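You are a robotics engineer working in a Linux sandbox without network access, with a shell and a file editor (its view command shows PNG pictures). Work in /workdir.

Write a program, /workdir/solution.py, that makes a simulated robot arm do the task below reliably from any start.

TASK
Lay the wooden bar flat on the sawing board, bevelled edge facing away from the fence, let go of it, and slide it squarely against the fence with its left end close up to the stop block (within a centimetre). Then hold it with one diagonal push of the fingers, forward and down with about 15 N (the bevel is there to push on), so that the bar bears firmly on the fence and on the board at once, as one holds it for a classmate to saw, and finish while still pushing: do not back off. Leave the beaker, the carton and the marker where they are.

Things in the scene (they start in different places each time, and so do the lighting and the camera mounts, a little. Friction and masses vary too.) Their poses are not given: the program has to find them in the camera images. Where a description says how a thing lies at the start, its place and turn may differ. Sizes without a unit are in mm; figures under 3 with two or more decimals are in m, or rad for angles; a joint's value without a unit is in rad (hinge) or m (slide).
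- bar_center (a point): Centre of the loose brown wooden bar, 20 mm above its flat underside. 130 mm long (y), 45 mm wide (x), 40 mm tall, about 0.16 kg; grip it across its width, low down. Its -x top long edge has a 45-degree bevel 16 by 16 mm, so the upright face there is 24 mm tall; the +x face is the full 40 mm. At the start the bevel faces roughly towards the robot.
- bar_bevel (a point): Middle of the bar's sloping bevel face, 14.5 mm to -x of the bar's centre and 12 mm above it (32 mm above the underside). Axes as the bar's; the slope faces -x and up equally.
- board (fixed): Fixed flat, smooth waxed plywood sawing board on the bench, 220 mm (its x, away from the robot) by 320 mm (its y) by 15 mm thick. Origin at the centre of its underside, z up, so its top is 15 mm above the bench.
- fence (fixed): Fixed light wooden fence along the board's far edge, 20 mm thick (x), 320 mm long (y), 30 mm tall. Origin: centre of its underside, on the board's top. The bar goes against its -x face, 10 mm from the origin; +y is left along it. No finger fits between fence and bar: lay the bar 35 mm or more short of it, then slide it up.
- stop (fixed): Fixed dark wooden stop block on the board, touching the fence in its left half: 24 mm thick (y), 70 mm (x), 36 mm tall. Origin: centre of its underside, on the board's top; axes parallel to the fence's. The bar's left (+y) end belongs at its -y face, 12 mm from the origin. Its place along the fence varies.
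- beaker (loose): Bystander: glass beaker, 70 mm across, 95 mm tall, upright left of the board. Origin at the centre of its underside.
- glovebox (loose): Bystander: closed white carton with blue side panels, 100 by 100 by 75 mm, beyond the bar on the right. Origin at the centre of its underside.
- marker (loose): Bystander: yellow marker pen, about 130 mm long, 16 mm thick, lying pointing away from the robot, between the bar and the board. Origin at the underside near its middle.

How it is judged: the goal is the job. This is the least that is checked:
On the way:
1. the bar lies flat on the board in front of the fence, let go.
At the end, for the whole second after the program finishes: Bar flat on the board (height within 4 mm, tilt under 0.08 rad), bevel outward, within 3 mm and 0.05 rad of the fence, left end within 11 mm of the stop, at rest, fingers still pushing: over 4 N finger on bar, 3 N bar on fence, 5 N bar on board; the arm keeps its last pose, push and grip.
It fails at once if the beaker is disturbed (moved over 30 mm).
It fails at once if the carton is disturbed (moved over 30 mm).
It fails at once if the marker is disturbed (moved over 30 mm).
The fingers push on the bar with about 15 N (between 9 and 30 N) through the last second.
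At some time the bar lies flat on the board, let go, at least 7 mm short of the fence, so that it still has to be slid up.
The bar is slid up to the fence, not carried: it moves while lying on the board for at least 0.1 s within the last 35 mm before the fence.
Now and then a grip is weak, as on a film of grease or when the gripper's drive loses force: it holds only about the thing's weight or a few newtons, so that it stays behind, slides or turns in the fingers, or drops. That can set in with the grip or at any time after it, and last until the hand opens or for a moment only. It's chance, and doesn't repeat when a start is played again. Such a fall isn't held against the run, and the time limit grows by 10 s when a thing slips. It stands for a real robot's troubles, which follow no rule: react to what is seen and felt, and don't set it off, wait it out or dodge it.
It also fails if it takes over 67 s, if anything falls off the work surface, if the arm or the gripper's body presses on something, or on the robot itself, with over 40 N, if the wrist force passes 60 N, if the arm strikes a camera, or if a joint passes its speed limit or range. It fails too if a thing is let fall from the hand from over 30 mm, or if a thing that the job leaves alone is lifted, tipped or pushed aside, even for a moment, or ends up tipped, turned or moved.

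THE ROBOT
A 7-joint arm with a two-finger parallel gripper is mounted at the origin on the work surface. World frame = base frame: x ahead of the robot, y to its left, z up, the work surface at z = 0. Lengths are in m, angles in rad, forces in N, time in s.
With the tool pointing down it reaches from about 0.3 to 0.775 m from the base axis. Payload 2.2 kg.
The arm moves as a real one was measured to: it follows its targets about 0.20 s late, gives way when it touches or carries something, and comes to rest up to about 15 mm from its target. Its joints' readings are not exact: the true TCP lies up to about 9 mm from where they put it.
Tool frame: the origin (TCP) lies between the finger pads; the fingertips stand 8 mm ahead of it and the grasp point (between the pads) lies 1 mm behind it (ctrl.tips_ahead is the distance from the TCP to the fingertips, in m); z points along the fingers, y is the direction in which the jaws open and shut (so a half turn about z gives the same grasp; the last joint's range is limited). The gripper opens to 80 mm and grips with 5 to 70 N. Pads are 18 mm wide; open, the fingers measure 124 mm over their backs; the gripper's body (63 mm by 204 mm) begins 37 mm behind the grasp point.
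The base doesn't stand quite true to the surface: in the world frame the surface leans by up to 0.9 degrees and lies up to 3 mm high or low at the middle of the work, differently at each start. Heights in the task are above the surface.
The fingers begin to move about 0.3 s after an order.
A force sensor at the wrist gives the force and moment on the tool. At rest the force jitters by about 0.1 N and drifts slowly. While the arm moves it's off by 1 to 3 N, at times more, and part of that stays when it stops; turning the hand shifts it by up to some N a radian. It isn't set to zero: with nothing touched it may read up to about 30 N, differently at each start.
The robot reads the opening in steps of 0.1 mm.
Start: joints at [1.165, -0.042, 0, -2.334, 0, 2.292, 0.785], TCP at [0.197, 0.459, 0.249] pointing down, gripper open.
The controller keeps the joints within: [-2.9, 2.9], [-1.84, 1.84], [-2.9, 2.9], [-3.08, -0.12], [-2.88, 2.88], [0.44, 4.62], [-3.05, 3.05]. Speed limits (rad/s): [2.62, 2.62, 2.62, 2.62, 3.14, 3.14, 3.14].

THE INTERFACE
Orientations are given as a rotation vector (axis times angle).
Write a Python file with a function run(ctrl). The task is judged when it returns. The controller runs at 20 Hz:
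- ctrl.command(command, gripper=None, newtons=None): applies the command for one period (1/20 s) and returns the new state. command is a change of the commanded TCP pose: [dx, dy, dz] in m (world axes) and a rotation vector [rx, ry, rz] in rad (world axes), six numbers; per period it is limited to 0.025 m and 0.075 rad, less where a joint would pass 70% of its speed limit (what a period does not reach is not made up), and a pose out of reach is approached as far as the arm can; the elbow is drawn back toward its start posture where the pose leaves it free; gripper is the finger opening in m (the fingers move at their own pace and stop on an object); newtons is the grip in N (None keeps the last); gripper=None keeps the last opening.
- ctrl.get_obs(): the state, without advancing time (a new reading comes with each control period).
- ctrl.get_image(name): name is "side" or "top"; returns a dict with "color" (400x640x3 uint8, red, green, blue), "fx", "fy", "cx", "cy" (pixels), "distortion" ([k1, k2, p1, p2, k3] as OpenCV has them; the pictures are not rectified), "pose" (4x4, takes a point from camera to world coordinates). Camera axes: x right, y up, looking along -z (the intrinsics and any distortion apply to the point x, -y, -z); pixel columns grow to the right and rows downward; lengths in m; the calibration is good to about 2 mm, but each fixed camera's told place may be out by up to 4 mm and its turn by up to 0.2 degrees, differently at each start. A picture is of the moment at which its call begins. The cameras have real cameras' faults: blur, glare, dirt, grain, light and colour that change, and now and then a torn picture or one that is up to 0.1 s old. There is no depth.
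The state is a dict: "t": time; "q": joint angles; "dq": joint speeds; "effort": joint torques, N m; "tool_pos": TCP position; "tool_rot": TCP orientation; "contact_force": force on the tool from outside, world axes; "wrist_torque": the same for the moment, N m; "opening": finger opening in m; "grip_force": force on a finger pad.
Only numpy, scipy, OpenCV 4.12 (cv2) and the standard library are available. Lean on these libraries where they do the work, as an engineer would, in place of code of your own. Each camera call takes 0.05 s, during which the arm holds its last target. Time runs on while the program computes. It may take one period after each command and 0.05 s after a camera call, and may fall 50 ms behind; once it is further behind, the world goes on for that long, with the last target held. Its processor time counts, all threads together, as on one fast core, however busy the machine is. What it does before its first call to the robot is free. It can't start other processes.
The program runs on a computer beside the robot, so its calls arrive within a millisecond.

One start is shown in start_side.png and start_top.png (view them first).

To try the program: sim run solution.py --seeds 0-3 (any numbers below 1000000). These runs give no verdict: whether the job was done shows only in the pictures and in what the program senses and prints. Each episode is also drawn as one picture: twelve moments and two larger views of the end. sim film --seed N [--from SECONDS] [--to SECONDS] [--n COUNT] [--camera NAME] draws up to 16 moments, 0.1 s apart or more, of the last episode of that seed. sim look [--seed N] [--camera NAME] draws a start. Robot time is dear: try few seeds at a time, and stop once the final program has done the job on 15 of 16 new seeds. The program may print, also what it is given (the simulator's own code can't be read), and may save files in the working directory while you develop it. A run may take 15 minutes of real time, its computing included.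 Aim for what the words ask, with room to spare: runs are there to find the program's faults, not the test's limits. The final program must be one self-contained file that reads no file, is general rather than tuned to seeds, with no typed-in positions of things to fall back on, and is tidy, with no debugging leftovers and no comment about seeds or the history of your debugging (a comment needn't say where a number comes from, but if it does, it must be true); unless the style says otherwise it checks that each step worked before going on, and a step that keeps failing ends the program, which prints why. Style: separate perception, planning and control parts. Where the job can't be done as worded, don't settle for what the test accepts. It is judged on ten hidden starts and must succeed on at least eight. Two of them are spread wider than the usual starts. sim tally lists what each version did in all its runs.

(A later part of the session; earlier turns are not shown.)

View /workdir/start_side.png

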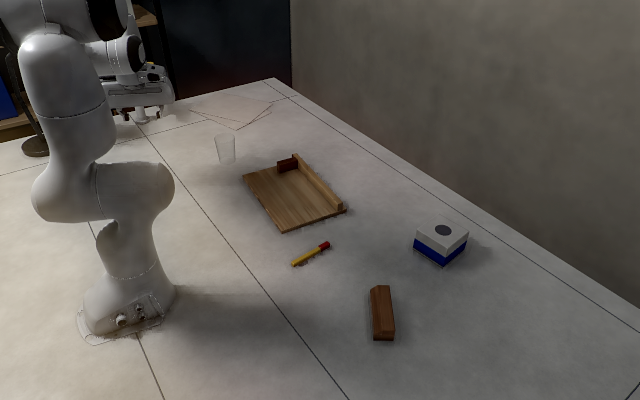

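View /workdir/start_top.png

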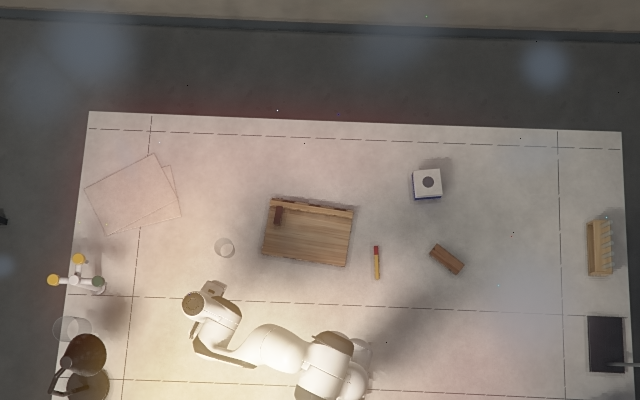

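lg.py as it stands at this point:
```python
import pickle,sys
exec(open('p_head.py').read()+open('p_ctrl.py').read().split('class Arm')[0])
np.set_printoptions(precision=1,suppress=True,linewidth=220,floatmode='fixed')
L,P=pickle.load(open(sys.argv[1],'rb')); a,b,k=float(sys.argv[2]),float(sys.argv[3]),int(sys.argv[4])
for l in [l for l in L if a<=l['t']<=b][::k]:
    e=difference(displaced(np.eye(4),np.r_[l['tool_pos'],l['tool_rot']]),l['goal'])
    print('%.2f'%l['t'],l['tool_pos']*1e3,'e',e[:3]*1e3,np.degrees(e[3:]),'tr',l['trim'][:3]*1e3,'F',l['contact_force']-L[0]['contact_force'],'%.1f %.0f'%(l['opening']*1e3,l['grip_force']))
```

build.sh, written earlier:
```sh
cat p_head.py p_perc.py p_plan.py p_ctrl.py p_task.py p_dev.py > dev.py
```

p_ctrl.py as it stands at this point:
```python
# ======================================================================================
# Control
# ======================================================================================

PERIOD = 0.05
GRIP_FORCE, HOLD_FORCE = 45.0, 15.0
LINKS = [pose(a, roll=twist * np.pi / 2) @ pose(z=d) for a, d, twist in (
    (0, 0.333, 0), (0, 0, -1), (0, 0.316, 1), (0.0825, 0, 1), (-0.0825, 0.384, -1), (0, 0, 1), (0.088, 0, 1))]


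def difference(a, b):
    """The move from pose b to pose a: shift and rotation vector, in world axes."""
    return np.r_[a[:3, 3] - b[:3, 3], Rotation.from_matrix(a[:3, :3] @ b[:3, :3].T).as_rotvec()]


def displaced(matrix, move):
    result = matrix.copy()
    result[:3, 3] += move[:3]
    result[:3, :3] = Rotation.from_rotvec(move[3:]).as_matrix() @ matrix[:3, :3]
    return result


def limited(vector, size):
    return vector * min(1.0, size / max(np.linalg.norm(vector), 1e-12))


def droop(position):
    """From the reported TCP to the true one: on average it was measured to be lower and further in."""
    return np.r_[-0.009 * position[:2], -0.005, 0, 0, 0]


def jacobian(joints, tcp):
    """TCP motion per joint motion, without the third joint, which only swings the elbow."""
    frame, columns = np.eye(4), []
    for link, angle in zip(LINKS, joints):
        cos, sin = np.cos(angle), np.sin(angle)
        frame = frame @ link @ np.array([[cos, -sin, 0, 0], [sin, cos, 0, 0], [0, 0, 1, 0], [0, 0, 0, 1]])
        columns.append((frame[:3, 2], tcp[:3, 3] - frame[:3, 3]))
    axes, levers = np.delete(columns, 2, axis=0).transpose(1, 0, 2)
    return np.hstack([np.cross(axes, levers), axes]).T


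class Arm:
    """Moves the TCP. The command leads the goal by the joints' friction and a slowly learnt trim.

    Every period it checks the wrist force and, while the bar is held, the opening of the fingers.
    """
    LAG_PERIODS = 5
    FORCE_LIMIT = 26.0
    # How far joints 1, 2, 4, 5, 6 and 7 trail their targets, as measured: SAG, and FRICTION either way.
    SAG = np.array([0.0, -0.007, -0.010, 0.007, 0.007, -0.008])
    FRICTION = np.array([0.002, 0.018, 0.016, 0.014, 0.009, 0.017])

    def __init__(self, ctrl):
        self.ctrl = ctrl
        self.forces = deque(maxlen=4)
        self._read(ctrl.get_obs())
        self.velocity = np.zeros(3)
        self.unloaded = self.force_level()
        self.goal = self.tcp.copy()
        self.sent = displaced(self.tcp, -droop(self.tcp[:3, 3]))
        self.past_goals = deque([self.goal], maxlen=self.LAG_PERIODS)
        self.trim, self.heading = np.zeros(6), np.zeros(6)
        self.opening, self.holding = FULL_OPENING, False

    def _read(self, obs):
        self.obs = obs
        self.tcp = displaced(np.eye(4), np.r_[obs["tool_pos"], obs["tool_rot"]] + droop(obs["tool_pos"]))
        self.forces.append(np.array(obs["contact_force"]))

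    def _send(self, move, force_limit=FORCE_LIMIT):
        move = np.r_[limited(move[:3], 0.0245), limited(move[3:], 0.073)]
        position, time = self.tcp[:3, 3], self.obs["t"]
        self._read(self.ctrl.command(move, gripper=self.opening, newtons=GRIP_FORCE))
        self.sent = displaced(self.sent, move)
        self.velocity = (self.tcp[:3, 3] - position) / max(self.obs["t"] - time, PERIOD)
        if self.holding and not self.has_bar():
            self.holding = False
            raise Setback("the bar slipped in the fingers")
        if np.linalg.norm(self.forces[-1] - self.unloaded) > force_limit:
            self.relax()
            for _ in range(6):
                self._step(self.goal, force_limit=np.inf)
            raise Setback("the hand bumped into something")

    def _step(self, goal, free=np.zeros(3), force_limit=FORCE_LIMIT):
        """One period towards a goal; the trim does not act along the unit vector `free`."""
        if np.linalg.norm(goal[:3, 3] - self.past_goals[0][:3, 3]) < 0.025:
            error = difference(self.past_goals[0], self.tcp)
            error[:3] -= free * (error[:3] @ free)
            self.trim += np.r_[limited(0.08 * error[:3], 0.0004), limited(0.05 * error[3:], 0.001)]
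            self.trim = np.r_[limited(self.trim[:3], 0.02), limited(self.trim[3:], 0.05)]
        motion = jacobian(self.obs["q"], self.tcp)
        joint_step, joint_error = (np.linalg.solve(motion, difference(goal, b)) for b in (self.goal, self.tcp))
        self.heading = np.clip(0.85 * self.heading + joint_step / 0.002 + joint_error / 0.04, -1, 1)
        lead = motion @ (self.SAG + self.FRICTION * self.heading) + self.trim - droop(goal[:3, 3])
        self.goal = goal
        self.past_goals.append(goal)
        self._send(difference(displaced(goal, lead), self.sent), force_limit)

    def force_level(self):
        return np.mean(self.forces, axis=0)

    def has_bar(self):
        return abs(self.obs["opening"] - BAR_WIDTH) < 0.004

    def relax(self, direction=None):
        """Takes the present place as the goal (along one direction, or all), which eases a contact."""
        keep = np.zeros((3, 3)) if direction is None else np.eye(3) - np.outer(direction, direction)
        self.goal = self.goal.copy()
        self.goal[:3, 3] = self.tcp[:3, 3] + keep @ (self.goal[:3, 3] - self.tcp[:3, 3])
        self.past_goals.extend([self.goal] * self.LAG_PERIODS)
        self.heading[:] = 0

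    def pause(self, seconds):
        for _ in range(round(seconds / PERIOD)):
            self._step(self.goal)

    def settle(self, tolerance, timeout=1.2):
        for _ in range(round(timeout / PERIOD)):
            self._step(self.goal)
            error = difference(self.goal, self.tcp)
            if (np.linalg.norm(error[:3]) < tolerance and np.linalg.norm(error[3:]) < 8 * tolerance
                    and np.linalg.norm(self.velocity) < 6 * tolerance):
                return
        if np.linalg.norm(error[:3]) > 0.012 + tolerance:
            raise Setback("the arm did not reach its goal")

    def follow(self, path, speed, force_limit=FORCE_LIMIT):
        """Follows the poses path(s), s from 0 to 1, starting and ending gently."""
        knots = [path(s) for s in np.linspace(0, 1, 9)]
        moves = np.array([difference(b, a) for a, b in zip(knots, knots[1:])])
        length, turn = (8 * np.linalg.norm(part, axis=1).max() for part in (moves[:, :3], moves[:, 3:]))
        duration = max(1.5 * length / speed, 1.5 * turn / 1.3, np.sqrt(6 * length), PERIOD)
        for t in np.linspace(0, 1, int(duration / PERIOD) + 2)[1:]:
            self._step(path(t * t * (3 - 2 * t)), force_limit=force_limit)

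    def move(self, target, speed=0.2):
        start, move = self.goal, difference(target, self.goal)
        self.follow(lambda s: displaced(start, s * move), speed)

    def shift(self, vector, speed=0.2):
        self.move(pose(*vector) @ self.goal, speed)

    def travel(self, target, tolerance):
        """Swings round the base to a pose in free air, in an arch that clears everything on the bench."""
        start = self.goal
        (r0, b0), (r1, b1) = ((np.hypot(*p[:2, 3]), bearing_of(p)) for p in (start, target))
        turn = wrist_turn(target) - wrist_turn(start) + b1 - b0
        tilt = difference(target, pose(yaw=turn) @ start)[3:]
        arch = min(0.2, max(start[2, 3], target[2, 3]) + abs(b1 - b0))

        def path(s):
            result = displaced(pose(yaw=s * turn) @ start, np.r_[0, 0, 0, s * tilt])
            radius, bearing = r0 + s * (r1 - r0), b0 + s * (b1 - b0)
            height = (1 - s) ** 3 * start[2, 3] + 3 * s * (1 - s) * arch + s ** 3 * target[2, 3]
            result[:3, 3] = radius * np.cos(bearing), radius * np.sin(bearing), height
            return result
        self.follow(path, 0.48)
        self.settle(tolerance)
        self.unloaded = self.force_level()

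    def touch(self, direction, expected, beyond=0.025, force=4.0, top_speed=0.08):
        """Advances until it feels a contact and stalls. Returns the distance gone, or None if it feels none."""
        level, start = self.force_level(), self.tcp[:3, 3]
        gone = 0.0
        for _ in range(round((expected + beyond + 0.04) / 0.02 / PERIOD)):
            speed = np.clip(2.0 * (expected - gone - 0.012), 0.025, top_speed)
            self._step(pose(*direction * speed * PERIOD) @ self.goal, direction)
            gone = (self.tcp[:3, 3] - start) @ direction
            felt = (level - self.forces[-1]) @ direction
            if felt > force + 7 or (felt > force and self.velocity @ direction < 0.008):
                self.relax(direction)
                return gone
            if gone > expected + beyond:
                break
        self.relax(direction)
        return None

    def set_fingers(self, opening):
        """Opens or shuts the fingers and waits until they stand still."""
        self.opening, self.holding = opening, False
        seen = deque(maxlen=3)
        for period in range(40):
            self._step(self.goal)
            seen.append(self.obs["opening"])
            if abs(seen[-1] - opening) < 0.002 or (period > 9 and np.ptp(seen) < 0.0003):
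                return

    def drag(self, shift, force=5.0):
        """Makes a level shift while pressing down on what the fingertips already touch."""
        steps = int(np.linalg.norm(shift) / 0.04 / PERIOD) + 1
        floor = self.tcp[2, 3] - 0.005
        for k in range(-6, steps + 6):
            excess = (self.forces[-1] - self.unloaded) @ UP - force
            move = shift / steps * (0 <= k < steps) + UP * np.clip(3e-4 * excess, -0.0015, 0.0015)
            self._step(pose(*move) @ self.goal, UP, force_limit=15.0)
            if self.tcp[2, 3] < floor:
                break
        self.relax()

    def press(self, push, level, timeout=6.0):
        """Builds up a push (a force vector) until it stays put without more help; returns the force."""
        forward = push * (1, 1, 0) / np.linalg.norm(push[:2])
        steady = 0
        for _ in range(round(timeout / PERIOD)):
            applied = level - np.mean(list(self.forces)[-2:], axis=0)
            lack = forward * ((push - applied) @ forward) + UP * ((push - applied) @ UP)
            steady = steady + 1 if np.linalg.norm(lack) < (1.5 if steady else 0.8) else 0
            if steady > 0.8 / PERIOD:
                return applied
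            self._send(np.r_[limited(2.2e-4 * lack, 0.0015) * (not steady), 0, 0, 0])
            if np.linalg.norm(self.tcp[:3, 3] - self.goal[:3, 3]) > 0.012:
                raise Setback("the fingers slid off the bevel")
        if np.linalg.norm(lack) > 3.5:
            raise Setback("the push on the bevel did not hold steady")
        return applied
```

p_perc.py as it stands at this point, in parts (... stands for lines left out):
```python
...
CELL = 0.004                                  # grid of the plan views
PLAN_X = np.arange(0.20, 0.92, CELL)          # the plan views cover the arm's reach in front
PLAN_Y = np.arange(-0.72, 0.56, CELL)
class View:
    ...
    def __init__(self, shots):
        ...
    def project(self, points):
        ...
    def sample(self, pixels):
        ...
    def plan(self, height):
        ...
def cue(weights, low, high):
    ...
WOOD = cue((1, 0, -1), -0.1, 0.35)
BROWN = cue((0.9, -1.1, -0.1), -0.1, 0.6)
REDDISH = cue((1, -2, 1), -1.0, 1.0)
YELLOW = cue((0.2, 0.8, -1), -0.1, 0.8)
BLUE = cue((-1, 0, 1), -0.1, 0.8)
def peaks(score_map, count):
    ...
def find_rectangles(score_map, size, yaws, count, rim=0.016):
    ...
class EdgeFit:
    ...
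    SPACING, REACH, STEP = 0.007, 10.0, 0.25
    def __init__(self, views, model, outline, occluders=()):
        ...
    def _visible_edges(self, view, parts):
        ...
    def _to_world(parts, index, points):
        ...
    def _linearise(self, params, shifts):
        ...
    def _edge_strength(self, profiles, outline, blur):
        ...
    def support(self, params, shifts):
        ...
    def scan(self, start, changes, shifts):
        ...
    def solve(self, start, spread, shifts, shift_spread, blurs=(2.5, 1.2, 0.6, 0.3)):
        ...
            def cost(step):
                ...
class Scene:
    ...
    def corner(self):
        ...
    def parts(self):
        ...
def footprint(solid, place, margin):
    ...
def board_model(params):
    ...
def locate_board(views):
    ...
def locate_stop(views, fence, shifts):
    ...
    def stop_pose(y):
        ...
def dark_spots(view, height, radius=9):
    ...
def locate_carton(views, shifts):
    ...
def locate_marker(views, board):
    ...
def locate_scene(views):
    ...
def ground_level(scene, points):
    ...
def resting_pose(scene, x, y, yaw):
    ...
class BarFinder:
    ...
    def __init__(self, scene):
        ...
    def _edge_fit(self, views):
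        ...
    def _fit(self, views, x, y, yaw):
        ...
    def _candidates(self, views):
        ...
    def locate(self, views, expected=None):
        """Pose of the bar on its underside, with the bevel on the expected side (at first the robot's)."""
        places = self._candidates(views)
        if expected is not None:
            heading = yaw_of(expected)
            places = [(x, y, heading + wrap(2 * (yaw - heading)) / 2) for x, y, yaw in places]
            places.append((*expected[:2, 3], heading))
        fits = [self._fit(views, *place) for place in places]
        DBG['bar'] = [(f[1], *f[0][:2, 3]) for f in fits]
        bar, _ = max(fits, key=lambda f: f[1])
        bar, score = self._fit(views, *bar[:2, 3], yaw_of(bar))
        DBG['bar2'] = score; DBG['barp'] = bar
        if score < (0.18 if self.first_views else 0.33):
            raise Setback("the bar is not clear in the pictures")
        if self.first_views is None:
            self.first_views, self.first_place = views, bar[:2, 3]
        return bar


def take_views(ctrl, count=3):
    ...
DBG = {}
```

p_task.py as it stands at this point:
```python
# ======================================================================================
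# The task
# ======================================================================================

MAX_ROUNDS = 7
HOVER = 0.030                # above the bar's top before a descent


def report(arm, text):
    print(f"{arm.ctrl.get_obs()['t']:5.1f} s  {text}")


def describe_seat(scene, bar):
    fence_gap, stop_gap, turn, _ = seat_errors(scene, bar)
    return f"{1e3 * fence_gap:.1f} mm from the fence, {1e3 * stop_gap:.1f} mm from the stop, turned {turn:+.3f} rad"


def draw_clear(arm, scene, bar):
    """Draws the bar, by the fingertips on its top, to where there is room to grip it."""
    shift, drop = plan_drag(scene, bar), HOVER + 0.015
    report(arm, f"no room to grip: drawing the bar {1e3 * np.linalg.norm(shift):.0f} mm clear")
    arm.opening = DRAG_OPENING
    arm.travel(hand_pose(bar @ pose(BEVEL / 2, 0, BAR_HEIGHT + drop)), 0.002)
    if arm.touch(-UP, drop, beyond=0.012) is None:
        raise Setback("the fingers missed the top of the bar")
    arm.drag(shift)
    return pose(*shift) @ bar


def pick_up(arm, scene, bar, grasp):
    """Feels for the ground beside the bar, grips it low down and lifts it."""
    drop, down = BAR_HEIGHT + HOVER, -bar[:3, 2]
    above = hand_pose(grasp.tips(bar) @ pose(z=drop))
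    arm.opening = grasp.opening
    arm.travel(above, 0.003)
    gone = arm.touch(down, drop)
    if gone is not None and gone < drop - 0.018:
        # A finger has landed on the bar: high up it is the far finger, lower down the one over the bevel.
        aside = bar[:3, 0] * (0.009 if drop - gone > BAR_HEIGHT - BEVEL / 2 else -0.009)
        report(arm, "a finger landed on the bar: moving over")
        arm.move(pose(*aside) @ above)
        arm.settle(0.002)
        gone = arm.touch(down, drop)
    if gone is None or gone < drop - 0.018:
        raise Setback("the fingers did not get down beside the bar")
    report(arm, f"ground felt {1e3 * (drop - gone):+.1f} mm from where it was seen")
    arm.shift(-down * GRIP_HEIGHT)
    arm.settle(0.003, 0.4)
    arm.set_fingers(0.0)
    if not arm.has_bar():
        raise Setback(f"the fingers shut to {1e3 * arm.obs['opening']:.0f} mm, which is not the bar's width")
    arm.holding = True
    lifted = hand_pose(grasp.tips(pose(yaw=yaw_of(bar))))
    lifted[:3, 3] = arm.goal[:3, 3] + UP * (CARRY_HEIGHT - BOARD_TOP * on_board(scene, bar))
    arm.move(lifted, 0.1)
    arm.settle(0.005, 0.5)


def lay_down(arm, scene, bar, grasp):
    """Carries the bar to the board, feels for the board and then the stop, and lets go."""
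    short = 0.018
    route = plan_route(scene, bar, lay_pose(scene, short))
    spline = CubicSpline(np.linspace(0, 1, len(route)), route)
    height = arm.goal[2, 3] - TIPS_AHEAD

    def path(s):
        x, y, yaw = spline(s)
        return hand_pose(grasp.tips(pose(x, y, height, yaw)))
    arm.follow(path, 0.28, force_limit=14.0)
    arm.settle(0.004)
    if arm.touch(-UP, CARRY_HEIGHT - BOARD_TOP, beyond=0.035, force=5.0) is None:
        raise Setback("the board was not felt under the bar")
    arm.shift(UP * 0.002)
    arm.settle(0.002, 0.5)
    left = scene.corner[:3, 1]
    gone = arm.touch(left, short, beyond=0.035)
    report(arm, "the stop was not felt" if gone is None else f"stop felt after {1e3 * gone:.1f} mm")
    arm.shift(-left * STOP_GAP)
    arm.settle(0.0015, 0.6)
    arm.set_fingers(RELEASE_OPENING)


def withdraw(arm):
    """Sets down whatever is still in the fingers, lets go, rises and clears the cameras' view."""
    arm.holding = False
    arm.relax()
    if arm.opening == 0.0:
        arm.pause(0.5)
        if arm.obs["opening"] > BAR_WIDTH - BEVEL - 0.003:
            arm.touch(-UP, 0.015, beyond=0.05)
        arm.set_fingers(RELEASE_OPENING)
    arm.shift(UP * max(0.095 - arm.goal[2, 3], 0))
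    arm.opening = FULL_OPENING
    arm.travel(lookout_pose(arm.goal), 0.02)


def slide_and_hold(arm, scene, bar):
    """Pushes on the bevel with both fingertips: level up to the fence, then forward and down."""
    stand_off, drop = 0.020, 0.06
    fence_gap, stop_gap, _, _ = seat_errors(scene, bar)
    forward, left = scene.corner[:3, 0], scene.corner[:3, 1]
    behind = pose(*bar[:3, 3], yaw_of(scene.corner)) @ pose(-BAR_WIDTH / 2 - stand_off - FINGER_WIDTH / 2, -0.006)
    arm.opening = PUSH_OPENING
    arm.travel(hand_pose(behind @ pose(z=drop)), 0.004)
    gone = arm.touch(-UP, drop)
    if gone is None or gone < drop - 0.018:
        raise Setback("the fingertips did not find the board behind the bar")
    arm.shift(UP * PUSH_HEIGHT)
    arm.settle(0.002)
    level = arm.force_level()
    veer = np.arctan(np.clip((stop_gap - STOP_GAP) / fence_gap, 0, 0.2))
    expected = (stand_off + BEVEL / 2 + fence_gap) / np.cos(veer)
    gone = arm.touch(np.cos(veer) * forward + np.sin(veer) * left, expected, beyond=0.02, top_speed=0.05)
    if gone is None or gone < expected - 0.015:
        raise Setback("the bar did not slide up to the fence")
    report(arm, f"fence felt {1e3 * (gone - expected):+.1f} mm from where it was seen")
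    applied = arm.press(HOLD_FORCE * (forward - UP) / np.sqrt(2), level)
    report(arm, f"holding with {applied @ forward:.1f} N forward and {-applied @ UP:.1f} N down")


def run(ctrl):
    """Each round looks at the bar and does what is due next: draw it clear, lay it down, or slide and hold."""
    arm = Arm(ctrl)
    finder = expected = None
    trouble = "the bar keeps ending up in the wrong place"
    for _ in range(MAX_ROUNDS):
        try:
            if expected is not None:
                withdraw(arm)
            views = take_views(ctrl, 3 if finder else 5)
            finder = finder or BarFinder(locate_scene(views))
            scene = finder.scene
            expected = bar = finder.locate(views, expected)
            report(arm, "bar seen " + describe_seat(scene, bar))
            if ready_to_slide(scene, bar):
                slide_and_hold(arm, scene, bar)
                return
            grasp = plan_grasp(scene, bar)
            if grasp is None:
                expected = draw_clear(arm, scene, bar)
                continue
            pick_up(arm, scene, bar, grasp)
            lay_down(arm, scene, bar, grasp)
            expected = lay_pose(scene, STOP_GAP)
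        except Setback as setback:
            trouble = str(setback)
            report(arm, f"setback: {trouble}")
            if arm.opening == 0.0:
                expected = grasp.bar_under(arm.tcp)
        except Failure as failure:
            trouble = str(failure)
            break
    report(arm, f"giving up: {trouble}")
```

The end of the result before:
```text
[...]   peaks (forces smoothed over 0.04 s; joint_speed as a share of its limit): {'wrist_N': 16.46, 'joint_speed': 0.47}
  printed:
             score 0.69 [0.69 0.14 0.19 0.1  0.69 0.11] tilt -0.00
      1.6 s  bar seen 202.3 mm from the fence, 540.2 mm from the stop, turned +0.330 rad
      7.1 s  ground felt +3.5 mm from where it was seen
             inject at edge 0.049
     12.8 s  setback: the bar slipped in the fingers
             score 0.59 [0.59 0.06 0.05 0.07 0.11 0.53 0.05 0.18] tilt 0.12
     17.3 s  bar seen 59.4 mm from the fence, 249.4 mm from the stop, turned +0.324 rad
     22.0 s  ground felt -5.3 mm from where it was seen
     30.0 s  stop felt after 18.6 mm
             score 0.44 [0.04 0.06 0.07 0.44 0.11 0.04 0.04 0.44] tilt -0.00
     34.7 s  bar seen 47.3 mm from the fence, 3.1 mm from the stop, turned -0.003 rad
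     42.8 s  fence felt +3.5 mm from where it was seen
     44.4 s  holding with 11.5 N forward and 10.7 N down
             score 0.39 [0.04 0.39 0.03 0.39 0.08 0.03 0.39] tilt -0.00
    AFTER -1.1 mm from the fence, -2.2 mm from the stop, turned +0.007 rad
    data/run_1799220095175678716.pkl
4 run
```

```bash
cd /workdir; python3 lg.py data/run_*118585.pkl 46.0 47.6 1; sim tally; cat > sp.py <<'E'
import pickle,glob,numpy as np
from scipy.ndimage import median_filter
np.set_printoptions(precision=1,suppress=True)
for f in sorted(glob.glob('data/run_*')):
    L,_=pickle.load(open(f,'rb')); F=np.array([l['contact_force'] for l in L]); d=np.linalg.norm(F-median_filter(F,(5,1),mode='nearest'),axis=1)
    print(f[-10:],[(round(L[i]['t'],1),round(float(d[i]),1)) for i in np.flatnonzero(d>6)])
E
python3 sp.py
```

```text
46.00 [595.9 118.2  53.3] e [ 2.6  1.6 16.0] [0.3 0.2 0.1] tr [3.1 0.3 2.7] F [ 1.5 -2.3 -0.3] 59.9 0
46.05 [595.7 118.1  50.0] e [ 2.5  1.5 14.0] [0.3 0.2 0.1] tr [3.3 0.2 2.7] F [ 1.7 -2.6 -0.7] 59.9 0
46.10 [595.7 118.1  47.2] e [ 2.5  1.5 12.4] [0.3 0.2 0.1] tr [3.6 0.2 2.7] F [ 0.8 -2.0 -0.4] 59.9 0
46.15 [595.9 118.0  44.9] e [ 2.7  1.4 11.4] [0.3 0.3 0.1] tr [3.8 0.2 2.7] F [ 1.5 -1.5 -0.2] 59.9 0
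46.20 [596.2 118.0  43.1] e [ 3.0  1.4 10.8] [0.3 0.2 0.1] tr [4.0 0.1 2.7] F [ 1.6 -2.2 -0.3] 59.9 0
46.25 [596.6 117.9  41.7] e [ 3.3  1.3 10.7] [0.3 0.2 0.1] tr [4.2 0.1 2.7] F [ 1.5 -1.8 -0.0] 59.9 0
46.30 [597.0 117.8  40.5] e [ 3.7  1.2 10.8] [0.3 0.2 0.0] tr [4.4 0.1 2.7] F [ 1.5 -2.1 -0.5] 59.9 0
46.35 [597.4 117.7  39.5] e [ 4.1  1.1 11.0] [0.3 0.2 0.0] tr [4.5 0.1 2.7] F [ 1.2 -2.0 -0.7] 59.9 0
46.40 [597.7 117.6  38.6] e [ 4.5  1.0 11.3] [0.3 0.2 0.0] tr [4.6 0.1 2.7] F [ 1.4 -1.2 -0.2] 59.9 0
46.45 [598.0 117.5  37.6] e [ 4.7  0.9 11.6] [ 0.3  0.2 -0.0] tr [4.7 0.1 2.7] F [ 1.6 -1.0 -0.6] 59.9 0
46.50 [598.2 117.5  36.6] e [ 5.0  0.9 11.8] [ 0.4  0.2 -0.0] tr [4.7 0.1 2.7] F [ 1.2 -1.4 -0.7] 59.9 0
46.55 [598.4 117.5  35.5] e [ 5.1  0.9 12.0] [ 0.4  0.1 -0.0] tr [4.8 0.1 2.7] F [ 1.7 -1.6  0.1] 59.9 0
46.60 [598.5 117.4  34.3] e [ 5.2  0.9 12.1] [ 0.4  0.1 -0.0] tr [4.8 0.1 2.7] F [ 1.9 -2.2  0.6] 59.9 0
46.65 [598.5 117.5  33.1] e [ 5.3  0.9 12.1] [ 0.4  0.1 -0.0] tr [4.8 0.1 2.7] F [ 1.3 -1.3  0.7] 59.9 0
46.70 [598.6 117.5  31.9] e [ 5.3  0.9 12.1] [ 0.4  0.1 -0.0] tr [4.8 0.1 2.7] F [ 1.0 -1.3 -0.0] 59.9 0
46.75 [598.6 117.6  30.7] e [ 5.4  1.0 12.2] [ 0.4  0.1 -0.0] tr [4.8 0.1 2.7] F [-9.0 -3.7 26.5] 59.9 15
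46.80 [599.0 117.7  30.9] e [5.8 1.1 5.2] [ 0.4  0.1 -0.0] tr [4.8 0.1 2.7] F [ 1.2 -1.6  1.3] 59.9 0
46.85 [599.2 117.7  30.8] e [5.9 1.1 5.1] [ 0.4  0.0 -0.0] tr [4.8 0.1 2.7] F [ 0.4 -1.4  3.6] 59.9 2
46.90 [599.3 117.6  30.9] e [6.0 1.1 5.2] [0.3 0.0 0.1] tr [4.7 0.1 2.7] F [ 1.4 -1.2  1.3] 59.9 0
46.95 [599.3 117.5  30.9] e [6.1 1.0 5.3] [0.2 0.0 0.1] tr [4.7 0.1 2.6] F [ 1.1 -0.8  1.3] 59.9 1
47.00 [599.3 117.6  31.0] e [6.1 1.0 5.3] [ 0.1 -0.0  0.1] tr [4.6 0.1 2.6] F [ 0.9 -0.8  1.7] 59.9 1
47.05 [599.3 117.6  31.0] e [6.1 1.0 5.4] [ 0.0 -0.0  0.1] tr [4.6 0.1 2.6] F [ 0.5 -1.1  1.9] 59.9 1
47.10 [599.4 117.6  31.1] e [5.4 1.1 3.9] [-0.0 -0.0  0.1] tr [4.6 0.1 2.6] F [ 0.3 -1.0  2.3] 59.9 1
47.15 [599.4 117.6  31.2] e [5.5 1.1 0.8] [-0.0 -0.1  0.1] tr [4.6 0.1 2.6] F [ 0.6 -1.4  0.7] 59.9 0
47.20 [599.7 117.7  31.8] e [ 5.7  1.2 -3.6] [-0.1 -0.1  0.1] tr [4.5 0.1 2.6] F [ 1.4 -1.6 -0.8] 59.9 0
47.25 [600.3 117.7  33.0] e [ 6.3  1.1 -8.6] [-0.1 -0.2  0.1] tr [4.5 0.1 2.5] F [ 1.6 -1.2 -0.7] 59.9 0
47.30 [601.0 117.7  34.7] e [  7.1   1.1 -14.1] [-0.1 -0.3  0.1] tr [4.4 0.1 2.4] F [ 1.6 -1.5 -0.2] 59.9 0
47.35 [601.7 117.7  37.4] e [  7.7   1.2 -19.2] [-0.1 -0.4  0.0] tr [4.4 0.1 2.4] F [ 1.7 -1.2 -1.0] 59.9 0
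47.40 [602.3 117.7  41.1] e [  8.4   1.2 -23.4] [-0.1 -0.4 -0.0] tr [4.4 0.1 2.4] F [ 1.9 -1.2 -0.7] 59.9 0
47.45 [603.1 117.8  46.2] e [  9.1   1.3 -26.1] [-0.1 -0.4 -0.0] tr [4.4 0.1 2.4] F [ 1.3 -1.7 -0.2] 59.9 0
47.50 [604.0 118.0  52.5] e [ 10.0   1.4 -26.9] [-0.1 -0.4 -0.1] tr [4.4 0.1 2.4] F [ 1.3 -1.9 -0.9] 59.9 0
47.55 [604.9 118.1  59.8] e [ 11.0   1.6 -25.8] [-0.1 -0.4 -0.1] tr [4.4 0.1 2.4] F [ 1.9 -1.3 -1.8] 59.9 0
47.60 [605.9 118.2  67.9] e [ 11.9   1.7 -22.7] [-0.0 -0.4 -0.1] tr [4.4 0.1 2.4] F [ 1.6 -2.3 -0.4] 59.9 0
version 1, cap.py: 2 runs, on seeds 0-1; peak wrist force 0 N, highest fall 0 mm, largest shift of a thing to be left alone 0 mm
version 2, cap.py: 66 runs, on seeds 2-19,100-147; peak wrist force 0 N, highest fall 0 mm, largest shift of a thing to be left alone 0 mm
version 3, dyn.py: 1 runs, on seeds 0; peak wrist force 15 N, highest fall 0 mm, largest shift of a thing to be left alone 0 mm
version 4, dev.py: 2 runs, on seeds 0,2; peak wrist force 15 N, highest fall 0 mm, largest shift of a thing to be left alone 0 mm
version 5, dev.py: 1 runs, on seeds 3; peak wrist force 16 N, highest fall 0 mm, largest shift of a thing to be left alone 0 mm
version 6, dev.py: 9 runs, on seeds 4-12; peak wrist force 57 N, highest fall 1 mm, largest shift of a thing to be left alone 0 mm
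version 7, dev.py: 1 runs, on seeds 5; peak wrist force 15 N, highest fall 1 mm, largest shift of a thing to be left alone 0 mm
version 8, dev_inj.py: 4 runs, on seeds 20-23; peak wrist force 16 N, highest fall 20 mm, largest shift of a thing to be left alone 0 mm
version 9, dev_inj.py: 6 runs, on seeds 0,2,30-33; peak wrist force 16 N, highest fall 18 mm, largest shift of a thing to be left alone 0 mm
The program as it stands hasn't run.
865064.pkl [(17.0, 24.8), (24.9, 13.2), (36.9, 28.2)]
720017.pkl [(38.0, 17.7), (38.1, 11.1)]
911156.pkl [(8.8, 12.2), (13.9, 26.0), (24.8, 15.9)]
663614.pkl [(7.0, 11.6)]
721405.pkl [(6.4, 6.8), (24.7, 14.0)]
238245.pkl [(6.7, 8.1), (25.4, 17.5)]
142040.pkl [(7.3, 11.9), (27.5, 6.4)]
569051.pkl [(58.9, 6.8), (58.9, 16.6), (59.0, 14.0)]
473129.pkl [(7.0, 23.6), (13.7, 18.0)]
584299.pkl [(14.2, 8.3)]
213894.pkl [(6.4, 16.0)]
393822.pkl []
591057.pkl [(7.5, 13.2)]
967196.pkl [(6.5, 14.2), (10.5, 7.1), (25.9, 6.5)]
287234.pkl [(19.8, 10.0), (25.6, 13.6)]
320995.pkl [(7.4, 7.8), (35.9, 13.9)]
661109.pkl []
118585.pkl [(17.8, 10.4), (17.9, 6.3), (36.6, 16.0), (46.8, 27.2), (54.1, 22.6)]
239318.pkl [(15.9, 21.8), (28.9, 8.3)]
766599.pkl [(19.1, 7.2)]
678716.pkl [(7.1, 17.3), (28.0, 6.2), (38.6, 7.4)]
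913526.pkl [(34.2, 15.7), (44.5, 15.3)]
599988.pkl [(7.8, 6.2), (23.0, 13.8), (36.3, 8.3), (46.4, 6.9)]
```

```bash
cd /workdir; python3 - <<'E'
def rep(s,a,b):
    assert a in s,a
    return s.replace(a,b)
c=open('p_ctrl.py').read()
c=rep(c,'''        if np.linalg.norm(self.forces[-1] - self.unloaded) > force_limit:
''','''        # Even a gentle touch can give a spike in one reading, so two in a row must pass the limit.
        if np.linalg.norm(np.array(self.forces)[-2:] - self.unloaded, axis=1).min() > force_limit:
''')
c=rep(c,'''    FRICTION = np.array([0.002, 0.018, 0.016, 0.014, 0.009, 0.017])
''','''    FRICTION = np.array([0.002, 0.018, 0.016, 0.014, 0.009, 0.017])
''')
c=rep(c,"    # How far joints 1, 2, 4, 5, 6 and 7 trail their targets, as measured: SAG, and FRICTION either way.","    # About how far joints 1, 2, 4, 5, 6 and 7 trail their targets: by SAG always, by FRICTION against the motion.")
c=rep(c,'"""From the reported TCP to the true one: on average it was measured to be lower and further in."""','"""Correction to the reported TCP: by the cameras and by touch, it is on average lower and further in."""')
c=rep(c,'''        self.trim, self.heading = np.zeros(6), np.zeros(6)
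''','''        self.trim = np.zeros(6)
        self.heading = np.zeros(6)      # which way each joint is being driven, from -1 to 1
''')
c=rep(c,'''    def settle(self, tolerance, timeout=1.2):
''','''    def settle(self, tolerance, timeout=1.2):
        """Waits until the TCP rests at its goal; only a large miss counts as a setback."""
''')
open('p_ctrl.py','w').write(c)
s=open('p_perc.py').read()
s=rep(s,'''        bar, _ = max(fits, key=lambda f: f[1])
        bar, score = self._fit(views, *bar[:2, 3], yaw_of(bar))
''','''        bar, _ = max(fits, key=lambda f: f[1])
        fits.append(self._fit(views, *bar[:2, 3], yaw_of(bar)))
        bar, score = max(fits, key=lambda f: f[1])
''')
open('p_perc.py','w').write(s)
t=open('p_task.py').read()
t=rep(t,"arm.shift(UP * max(0.095 - arm.goal[2, 3], 0))","arm.shift(UP * max(0.095 - arm.goal[2, 3], 0), 0.14)")
open('p_task.py','w').write(t)
E
cat >> build.sh <<'E'
cat p_head.py p_perc.py p_plan.py p_ctrl.py p_task.py | grep -v DBG > solution.py
E
sh build.sh; awk 'length>120{print FILENAME": "FNR}' solution.py; cat solution.py | sed -n 1,470p
```

```text
"""Lay the bar on the sawing board, slide it to the fence by the stop and hold it there.

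Parts: shapes, perception (model fits in both cameras), planning (grasp, route, poses),
control (servoed, guarded and force-controlled moves) and the task that joins them.
Lengths are in m, angles in rad, forces in N. Poses are 4x4 matrices into the world frame.
"""
from collections import deque
from dataclasses import dataclass
from itertools import combinations, product

import cv2
import numpy as np
from scipy.interpolate import CubicSpline
from scipy.ndimage import gaussian_filter1d, uniform_filter1d
from scipy.optimize import minimize
from scipy.spatial import ConvexHull
from scipy.spatial.transform import Rotation

cv2.setNumThreads(1)


class Failure(Exception):
    """A step went wrong in a way that ends the job."""


class Setback(Exception):
    """A step went wrong, but a fresh look and another try may put it right."""


# ======================================================================================
# Shapes
# ======================================================================================

BAR_LENGTH, BAR_WIDTH, BAR_HEIGHT, BEVEL = 0.130, 0.045, 0.040, 0.016
BOARD_DEPTH, BOARD_LENGTH, BOARD_TOP = 0.220, 0.320, 0.015
FENCE_THICKNESS, FENCE_HEIGHT = 0.020, 0.030
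FENCE_SETBACK = 0.015                         # from the board's far edge, as measured in pictures
STOP_DEPTH, STOP_THICKNESS, STOP_HEIGHT = 0.070, 0.024, 0.036
CARTON_SIDE, CARTON_HEIGHT = 0.100, 0.075
MARKER_LENGTH, MARKER_THICKNESS = 0.130, 0.016
UP = np.array([0.0, 0.0, 1.0])


def pose(x=0.0, y=0.0, z=0.0, yaw=0.0, pitch=0.0, roll=0.0):
    matrix = np.eye(4)
    matrix[:3, :3] = Rotation.from_euler("ZYX", [yaw, pitch, roll]).as_matrix()
    matrix[:3, 3] = x, y, z
    return matrix


def transform(matrix, points):
    return np.asarray(points) @ matrix[:3, :3].T + matrix[:3, 3]


def yaw_of(matrix):
    """Heading of a pose, taken from its y axis (the long axis of the bar and the board)."""
    return np.arctan2(-matrix[0, 1], matrix[1, 1])


def wrap(angle):
    return (angle + np.pi) % (2 * np.pi) - np.pi


def outline(depth, length, spacing=0.012):
    """Points round a level rectangle."""
    xs, ys = (np.linspace(-size / 2, size / 2, int(size / spacing) + 2) for size in (depth, length))
    return np.array([(x, y, 0) for x in xs for y in ys if x in xs[[0, -1]] or y in ys[[0, -1]]])


def gap(solid, place, points):
    """Least level distance from an upright solid to each set of points; negative if they overlap."""
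    beyond = np.abs(transform(np.linalg.inv(place), points)[..., :2]) - solid.corners[:, :2].max(axis=0)
    return np.min(np.linalg.norm(np.maximum(beyond, 0), axis=-1) + np.minimum(beyond.max(axis=-1), 0), axis=-1)


class Solid:
    """A convex solid: its corners, face planes and edges."""

    def __init__(self, corners):
        self.corners = np.array(corners, float)
        self.planes = np.unique(ConvexHull(self.corners).equations.round(7) + 0.0, axis=0)
        on_face = np.abs(self.corners @ self.planes[:, :3].T + self.planes[:, 3]) < 1e-5
        self.edges = [(self.corners[i], self.corners[j], np.flatnonzero(on_face[i] & on_face[j]))
                      for i, j in combinations(range(len(self.corners)), 2)
                      if np.sum(on_face[i] & on_face[j]) == 2]

    @classmethod
    def box(cls, depth, length, height):
        """A box with its origin at the centre of its underside."""
        return cls(list(product((-depth / 2, depth / 2), (-length / 2, length / 2), (0, height))))

    def hides(self, eye, points):
        """Whether the solid lies between the eye and each point (all in its frame)."""
        start = self.planes[:, :3] @ eye + self.planes[:, 3] + 3e-4
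        rate = (points - eye) @ self.planes[:, :3].T
        crossing = -start / np.where(np.abs(rate) < 1e-12, 1e-12, rate)
        enter = np.where(rate < 0, crossing, 0.0).max(axis=1)
        leave = np.where(rate >= 0, crossing, 1.0).min(axis=1)
        return enter < np.minimum(leave, 1.0)


BAR = Solid([(x, y, z) for y in (-BAR_LENGTH / 2, BAR_LENGTH / 2) for x, z in (
    (-BAR_WIDTH / 2, 0), (BAR_WIDTH / 2, 0), (BAR_WIDTH / 2, BAR_HEIGHT),
    (-BAR_WIDTH / 2 + BEVEL, BAR_HEIGHT), (-BAR_WIDTH / 2, BAR_HEIGHT - BEVEL))])
BOARD = Solid.box(BOARD_DEPTH, BOARD_LENGTH, BOARD_TOP)
FENCE = Solid.box(FENCE_THICKNESS, BOARD_LENGTH, FENCE_HEIGHT)
STOP = Solid.box(STOP_DEPTH, STOP_THICKNESS, STOP_HEIGHT)
CARTON = Solid.box(CARTON_SIDE, CARTON_SIDE, CARTON_HEIGHT)
MARKER = Solid.box(MARKER_LENGTH, MARKER_THICKNESS, MARKER_THICKNESS)
BAR_OUTLINE = outline(BAR_WIDTH, BAR_LENGTH)


# ======================================================================================
# Perception
# ======================================================================================

CELL = 0.004                                  # grid of the plan views
PLAN_X = np.arange(0.20, 0.92, CELL)          # the plan views cover the arm's reach in front
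PLAN_Y = np.arange(-0.72, 0.56, CELL)


class View:
    """One camera's picture (the median of a few) and the colour cues drawn from it."""

    def __init__(self, shots):
        first = shots[0]
        self.matrix = np.array([[first["fx"], 0, first["cx"]], [0, first["fy"], first["cy"]], [0, 0, 1]])
        self.distortion = np.asarray(first["distortion"], float)
        self.eye = np.asarray(first["pose"])[:3, 3]
        self.from_world = np.diag([1.0, -1.0, -1.0, 1.0]) @ np.linalg.inv(first["pose"])
        self.colour = np.median([shot["color"] for shot in shots], axis=0).astype(np.float32)
        self._plans = {}

    def project(self, points):
        local = transform(self.from_world, points).reshape(-1, 3)
        pixels, _ = cv2.projectPoints(local, np.zeros(3), np.zeros(3), self.matrix, self.distortion)
        return pixels.reshape(np.shape(points)[:-1] + (2,))

    def sample(self, pixels):
        """Colour at a two-dimensional array of pixel positions, raised so that ratios stay calm."""
        return 20.0 + cv2.remap(self.colour, pixels.astype(np.float32), None, cv2.INTER_LINEAR,
                                borderMode=cv2.BORDER_REPLICATE)

    def plan(self, height):
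        """Log colour over a level plane, less the bench's own; rows follow x, columns y."""
        if height not in self._plans:
            x, y = np.meshgrid(PLAN_X[::4], PLAN_Y[::4], indexing="ij")
            coarse = self.project(np.dstack([x, y, np.full_like(x, height)])).astype(np.float32)
            pixels = cv2.warpAffine(coarse, np.diag([4.0, 4.0, 1.0])[:2], (len(PLAN_Y), len(PLAN_X)),
                                    borderMode=cv2.BORDER_REPLICATE)
            picture = np.log(self.sample(pixels))
            self._plans[height] = picture - np.median(picture[::3, ::3], axis=(0, 1))
        return self._plans[height]


def cue(weights, low, high):
    """A colour cue: a weighted sum of log red, green and blue, clipped to a range."""
    return lambda log_colour: np.clip(log_colour @ np.float32(weights), low, high)


WOOD = cue((1, 0, -1), -0.1, 0.35)
BROWN = cue((0.9, -1.1, -0.1), -0.1, 0.6)
REDDISH = cue((1, -2, 1), -1.0, 1.0)
YELLOW = cue((0.2, 0.8, -1), -0.1, 0.8)
BLUE = cue((-1, 0, 1), -0.1, 0.8)


def peaks(score_map, count):
    """Cells of the highest local maxima of a plan view, best first."""
    cells = np.argwhere(score_map == cv2.dilate(score_map, np.ones((15, 15))))
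    return cells[np.argsort(-score_map[tuple(cells.T)])[:count]]


def find_rectangles(score_map, size, yaws, count, rim=0.016):
    """The best places (x, y, yaw, contrast) for a rectangle that stands out from its rim."""
    half = int(np.ceil((np.hypot(*size) / 2 + rim) / CELL))
    dx, dy = np.mgrid[-half:half + 1, -half:half + 1] * CELL
    responses = []
    for yaw in yaws:
        cos, sin = np.cos(yaw), np.sin(yaw)
        outside = np.maximum(np.abs(cos * dx + sin * dy) - size[0] / 2, np.abs(cos * dy - sin * dx) - size[1] / 2)
        core = np.clip(0.5 - outside / CELL, 0, 1)
        ring = np.clip(0.5 - (outside - rim) / CELL, 0, 1) - core
        responses.append(cv2.filter2D(score_map, -1, np.float32(core / core.sum() - ring / ring.sum())))
    best, best_yaw = np.max(responses, axis=0), np.argmax(responses, axis=0)
    return [(PLAN_X[i], PLAN_Y[j], yaws[best_yaw[i, j]], best[i, j]) for i, j in peaks(best, count)]


class EdgeFit:
    """Fits a model of convex solids to the edges in both pictures.

    `model(params)` returns [(solid, pose)]. Each picture may also shift by a pixel or so, which
    takes up the calibration error. `outline` weights the log colours by which the model's
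    outline differs from its surroundings; unlike plain contrast, that ignores shadows.
    """
    SPACING, REACH, STEP = 0.007, 10.0, 0.25

    def __init__(self, views, model, outline, occluders=()):
        self.views, self.model, self.occluders = views, model, list(occluders)
        self.outline = np.float32(outline)
        self.offsets = np.arange(-self.REACH, self.REACH + self.STEP / 2, self.STEP)

    def _visible_edges(self, view, parts):
        """Points on the visible edges: part index, local point and direction, outline flag."""
        rows = []
        for index, (solid, place) in enumerate(parts):
            eye = transform(np.linalg.inv(place), view.eye)
            facing = solid.planes[:, :3] @ eye + solid.planes[:, 3] > 0
            for a, b, faces in solid.edges:
                if facing[faces].any():
                    length = np.linalg.norm(b - a)
                    count = max(2, round(length / self.SPACING))
                    points = a + np.outer((np.arange(count) + 0.5) / count, b - a)
                    rows.append(np.column_stack([np.full(count, index), points, np.tile((b - a) / length, (count, 1)),
                                                 np.full(count, not facing[faces].all())]))
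        rows = np.vstack(rows)
        world = self._to_world(parts, rows[:, 0], rows[:, 1:4])
        hidden = np.zeros(len(rows), bool)
        for solid, place in parts + self.occluders:
            inverse = np.linalg.inv(place)
            hidden |= solid.hides(transform(inverse, view.eye), transform(inverse, world))
        rows = rows[~hidden]
        return rows[:, 0], rows[:, 1:4], rows[:, 4:7], rows[:, 7] > 0

    @staticmethod
    def _to_world(parts, index, points):
        places = np.array([place for _, place in parts])[index.astype(int)]
        return np.einsum("nij,nj->ni", places[:, :3, :3], points) + places[:, :3, 3]

    def _linearise(self, params, shifts):
        """Colour profiles across the edges, and how each edge point moves with the unknowns."""
        parts = self.model(params)
        nudged = [self.model(params + 1e-4 * unit) for unit in np.eye(len(params))]
        profiles, jacobians, outlines, weights = [], [], [], []
        for k, view in enumerate(self.views):
            index, points, directions, outline = self._visible_edges(view, parts)
            world = [self._to_world(p, index, points) for p in [parts] + nudged]
            centres = np.array([solid.corners.mean(axis=0) for solid, _ in parts])[index.astype(int)]
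            extra = [self._to_world(parts, index, q) for q in (points + self.SPACING * directions, centres)]
            pixel, *moved, ahead, centre = view.project(np.array(world + extra))
            along = ahead - pixel
            length = np.linalg.norm(along, axis=1, keepdims=True)
            normal = along[:, ::-1] * (1, -1) / length
            normal *= np.sign(np.sum(normal * (pixel - centre), axis=1, keepdims=True))
            across = (pixel + shifts[2 * k:2 * k + 2])[:, None] + self.offsets[:, None] * normal[:, None]
            profiles.append(np.mean([view.sample(across + t * along[:, None]) for t in (-0.5, 0, 0.5)], axis=0))
            jacobian = np.zeros((len(pixel), len(params) + len(shifts)))
            jacobian[:, :len(params)] = np.einsum("pnc,nc->np", (np.array(moved) - pixel) / 1e-4, normal)
            jacobian[:, len(params) + 2 * k:len(params) + 2 * k + 2] = normal
            for other, (solid, place) in enumerate(parts):
                hull = cv2.convexHull(np.float32(view.project(transform(place, solid.corners))))
                for n in np.flatnonzero(outline & (index != other)):
                    outline[n] = cv2.pointPolygonTest(hull, tuple(pixel[n] + 1.5 * normal[n]), False) < 0
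            jacobians.append(jacobian)
            outlines.append(outline)
            weights.append(length[:, 0] / 2)
        return np.vstack(profiles), np.vstack(jacobians), np.concatenate(outlines), np.concatenate(weights)

    def _edge_strength(self, profiles, outline, blur):
        slope = gaussian_filter1d(profiles, 0.5 / self.STEP, axis=1, order=1, mode="nearest") / self.STEP
        slope /= uniform_filter1d(profiles, round(9 / self.STEP) + 1, axis=1, mode="nearest")
        contrast = np.linalg.norm(slope, axis=2) / np.sqrt(3)
        signed = -(slope @ self.outline)
        strength = contrast / (contrast + 0.08) + outline[:, None] * signed / (np.abs(signed) + 0.08)
        return gaussian_filter1d(strength, blur / self.STEP, axis=1, mode="nearest")

    def support(self, params, shifts):
        """How much stronger the edges are on the model than beside it, per edge point."""
        profiles, _, outline, weights = self._linearise(np.array(params, float), shifts)
        strength = self._edge_strength(profiles, outline, 0.3)
        return np.average(strength[:, len(self.offsets) // 2] - strength.mean(axis=1), weights=weights)

    def scan(self, start, changes, shifts):
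        """The best of many small changes (rows) to the parameters."""
        profiles, jacobian, outline, weights = self._linearise(np.array(start, float), shifts)
        strength = self._edge_strength(profiles, outline, 0.6)
        at = np.rint((changes @ jacobian[:, :len(start)].T + self.REACH) / self.STEP).astype(int)
        scores = strength[np.arange(len(strength)), np.clip(at, 0, len(self.offsets) - 1)] @ weights
        return start + changes[np.argmax(scores)]

    def solve(self, start, spread, shifts, shift_spread, blurs=(2.5, 1.2, 0.6, 0.3)):
        """Climbs from `start` to the best fit; returns the parameters, shifts and support."""
        prior = np.concatenate([start, shifts])
        scale = np.concatenate([spread, np.broadcast_to(shift_spread, len(shifts))])
        state, count = prior.copy(), len(start)
        for blur in blurs:
            profiles, jacobian, outline, weights = self._linearise(state[:count], state[count:])
            strength = self._edge_strength(profiles, outline, blur) * weights[:, None]
            slope = np.gradient(strength, self.STEP, axis=1)
            rows, jacobian, bias = np.arange(len(strength)), jacobian * scale, (state - prior) / scale
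            unit = 1 / np.sqrt(np.mean(jacobian ** 2, axis=0) + 1)

            def cost(step):
                step = step * unit
                at = np.clip((jacobian @ step + self.REACH) / self.STEP, 0, len(self.offsets) - 1.001)
                low = at.astype(int)
                value, gradient = ((1 - at + low) * table[rows, low] + (at - low) * table[rows, low + 1]
                                   for table in (strength, slope))
                return (0.5 * np.sum((bias + step) ** 2) - value.sum(), (bias + step - gradient @ jacobian) * unit)

            result = minimize(cost, np.zeros(len(state)), jac=True, method="L-BFGS-B", options={"maxiter": 25})
            state += result.x * unit * scale
        return state[:count], state[count:], self.support(state[:count], state[count:])


@dataclass
class Scene:
    """Where the things are that stay put, and the pixel shifts that reconcile the cameras."""
    board: np.ndarray
    fence: np.ndarray
    stop: np.ndarray
    carton: np.ndarray
    marker: np.ndarray
    shifts: np.ndarray

    @property
    def corner(self):
        """Frame on the board's top where the faces of the fence and the stop meet."""
        return self.stop @ pose(STOP_DEPTH / 2, -STOP_THICKNESS / 2)

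    @property
    def parts(self):
        return [(BOARD, self.board), (FENCE, self.fence), (STOP, self.stop),
                (CARTON, self.carton), (MARKER, self.marker)]


def footprint(solid, place, margin):
    """Mask of the plan view under an upright solid."""
    cells = np.stack(np.meshgrid(PLAN_X, PLAN_Y, 0.0, indexing="ij"), axis=-1)
    return gap(solid, place, cells) < margin


def board_model(params):
    board = pose(*params[:4])
    fence = board @ pose((BOARD_DEPTH - FENCE_THICKNESS) / 2 - FENCE_SETBACK, 0, BOARD_TOP)
    return [(BOARD, board), (FENCE, fence)]


def locate_board(views):
    """Poses of the board and the fence, and the cameras' pixel shifts."""
    fit = EdgeFit(views, board_model, (1, 0, -1))
    fits = []
    for view in views:
        (x, y, yaw, _), = find_rectangles(WOOD(view.plan(BOARD_TOP)), (BOARD_DEPTH, BOARD_LENGTH),
                                          np.radians(np.arange(-45, 46, 3)), 1)
        fits.append(fit.solve([x, y, 0, yaw], [0.03, 0.03, 0.003, 0.2], np.zeros(4), 1.0))
    params, shifts, support = max(fits, key=lambda f: f[2])
    if support < 0.25:
        raise Setback("the board is not clear in the pictures")
    (_, board), (_, fence) = board_model(params)
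    return board, fence, shifts


def locate_stop(views, fence, shifts):
    """Scans along the fence. The stop's reddish hue tells it from its own shadow."""
    def stop_pose(y):
        return fence @ pose(-(FENCE_THICKNESS + STOP_DEPTH) / 2, y)

    fit = EdgeFit(views, lambda p: [(STOP, stop_pose(*p))], (-0.3, -0.5, -0.2), [(FENCE, fence)])
    places = np.arange(0.0, (BOARD_LENGTH - STOP_THICKNESS) / 2 + 0.003, 0.003)
    lengthwise = np.linspace(-0.03, 0.03, 12)
    top_face = np.array(list(product(lengthwise, np.linspace(-0.009, 0.009, 4), [STOP_HEIGHT])))
    right_face = np.array(list(product(lengthwise, [-STOP_THICKNESS / 2], np.linspace(0.005, 0.03, 4))))
    hue = 0.0
    for view, shift, face in zip(views, shifts.reshape(2, 2), (top_face, right_face)):
        pixels = view.project(np.array([transform(stop_pose(y), face) for y in places])) + shift
        hue = hue + REDDISH(np.log(view.sample(pixels))).mean(axis=1)
    edges = np.array([fit.support([y], shifts) for y in places])
    scores = edges + 0.5 * (hue - hue.min()) / (np.ptp(hue) + 0.1)
    y, _, support = fit.solve([places[np.argmax(scores)]], [0.01], shifts, 0.05, (0.6, 0.3))
    if support < 0.2:
        raise Setback("the stop block is not clear in the pictures")
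    return stop_pose(*y)


def dark_spots(view, height, radius=9):
    """Plan view of how much darker each place is than all of a ring round it (radius in cells)."""
    grey = cv2.GaussianBlur(view.plan(height).mean(axis=2), (0, 0), 1)
    ring = [np.roll(grey, (round(radius * np.cos(a)), round(radius * np.sin(a))), (0, 1))
            for a in np.linspace(0, 2 * np.pi, 12, endpoint=False)]
    return cv2.GaussianBlur(np.maximum(np.min(ring, axis=0) - grey, 0), (0, 0), 2.5)


def locate_carton(views, shifts):
    """The dark spot on the lid, near the blue side panels, gives the place; the edges give the pose."""
    blue = BLUE(views[1].plan(0.02))
    blue = cv2.GaussianBlur(cv2.morphologyEx(blue, cv2.MORPH_TOPHAT, np.ones((31, 31))), (0, 0), 4)
    near_blue = cv2.dilate(blue, cv2.getStructuringElement(cv2.MORPH_ELLIPSE, (35, 35)))
    spot = sum(dark_spots(view, CARTON_HEIGHT) for view in views)
    fit = EdgeFit(views, lambda p: [(CARTON, pose(*p))], (0, 0, 0))
    for i, j in peaks(spot * (near_blue + 0.02), 5):
        starts = [[PLAN_X[i], PLAN_Y[j], 0, yaw] for yaw in np.radians(np.arange(-45, 45, 15))]
        fits = [fit.solve(start, [0.004, 0.004, 0.004, 0.2], shifts, 0.4, (2.0,)) for start in starts]
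        start = max(fits, key=lambda f: f[2])[0]
        params, _, support = fit.solve(start, [0.004, 0.004, 0.002, 0.2], shifts, 0.4, (1.0, 0.4))
        if support > 0.15:
            return pose(*params)
    raise Setback("the carton is not clear in the pictures")


def locate_marker(views, board):
    yellow = sum(YELLOW(view.plan(MARKER_THICKNESS / 2)) for view in views)
    yellow[footprint(BOARD, board, 0.008)] = 0
    (x, y, yaw, contrast), = find_rectangles(yellow, (0.7 * MARKER_LENGTH, MARKER_THICKNESS),
                                             np.radians(np.arange(-60, 61, 6)), 1)
    if contrast < 0.1:
        raise Setback("the marker is not clear in the pictures")
    # The yellow barrel is found; the cap lengthens it at the far end.
    return pose(x, y, 0, yaw) @ pose(0.15 * MARKER_LENGTH)


def locate_scene(views):
    board, fence, shifts = locate_board(views)
    return Scene(board, fence, locate_stop(views, fence, shifts), locate_carton(views, shifts),
                 locate_marker(views, board), shifts)


def ground_level(scene, points):
    """Height of the board's top or of the bench under each point."""
    local = np.abs(transform(np.linalg.inv(scene.board), points)[..., :2])
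    return scene.board[2, 3] + BOARD_TOP * np.all(local < (BOARD_DEPTH / 2, BOARD_LENGTH / 2), axis=-1)


def resting_pose(scene, x, y, yaw):
    """Parameters (x, y, z, yaw, pitch, roll) of the bar at rest, tilted if it lies on the board's edge."""
    along = np.linspace(-BAR_LENGTH / 2, BAR_LENGTH / 2, 27)
    ground = ground_level(scene, transform(pose(x, y, 0, yaw), np.outer(along, (0, 1, 0))))
    slopes = np.array(sorted(np.linspace(-0.24, 0.24, 25), key=abs))
    heights = np.max(ground - np.outer(slopes, along), axis=1)
    best = np.argmin(heights.round(5))
    return [x, y, heights[best], yaw, 0.0, np.arctan(slopes[best])]


class BarFinder:
    """Finds the bar. Whatever looked like a bar elsewhere in the first pictures is discounted."""

    def __init__(self, scene):
        self.scene = scene
        self.first_views = self.first_place = None

    def _edge_fit(self, views):
        return EdgeFit(views, lambda p: [(BAR, pose(*p))], (1.2, -1.7, 0.35), self.scene.parts[1:4])

    def _fit(self, views, x, y, yaw):
        """Fits the bar near a place; returns its pose and a score."""
        scene, fit = self.scene, self._edge_fit(views)
        steps = np.linspace(-0.018, 0.018, 13)
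        changes = np.array(list(product(steps, steps, [0], np.linspace(-0.2, 0.2, 11), [0], [0])))
        x, y, _, yaw, _, _ = fit.scan(resting_pose(scene, x, y, yaw), changes, scene.shifts)
        params, _, score = fit.solve(resting_pose(scene, x, y, yaw), [0.02, 0.02, 0.003, 0.3, 0.002, 0.01],
                                     scene.shifts, 0.3, (0.8, 0.3))
        bar = pose(*params)
        if min(gap(*part, transform(bar, BAR_OUTLINE)) for part in scene.parts[1:4]) < -0.012:
            return bar, 0.0
        if self.first_views and np.linalg.norm(params[:2] - self.first_place) > 0.04:
            score -= 0.7 * max(self._edge_fit(self.first_views).support(params, scene.shifts), 0)
        return bar, score

    def _candidates(self, views):
        """Brown oblongs in either picture and in both together, since a smudge can blind one camera."""
        on_stop, on_board = footprint(STOP, self.scene.stop, 0.004), footprint(BOARD, self.scene.board, 0)
        maps = [BROWN(view.plan(height)) for view, height in zip(views, (0.03, 0.02))]
        for brown in maps:
            brown[on_stop] = np.median(brown[on_board])
        places = []
        for brown, width, count in ((maps[0] + 0.5 * maps[1], BAR_WIDTH, 4), (maps[0], BAR_WIDTH, 2),
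                                    (maps[1], BAR_WIDTH + 0.015, 2)):
            for x, y, yaw, _ in find_rectangles(brown, (width, BAR_LENGTH), np.radians(np.arange(-90, 90, 7.5)), count):
                if all(np.hypot(x - a, y - b) > 0.008 or abs(yaw - c) > 0.1 for a, b, c in places):
                    places.append((x, y, yaw))
```

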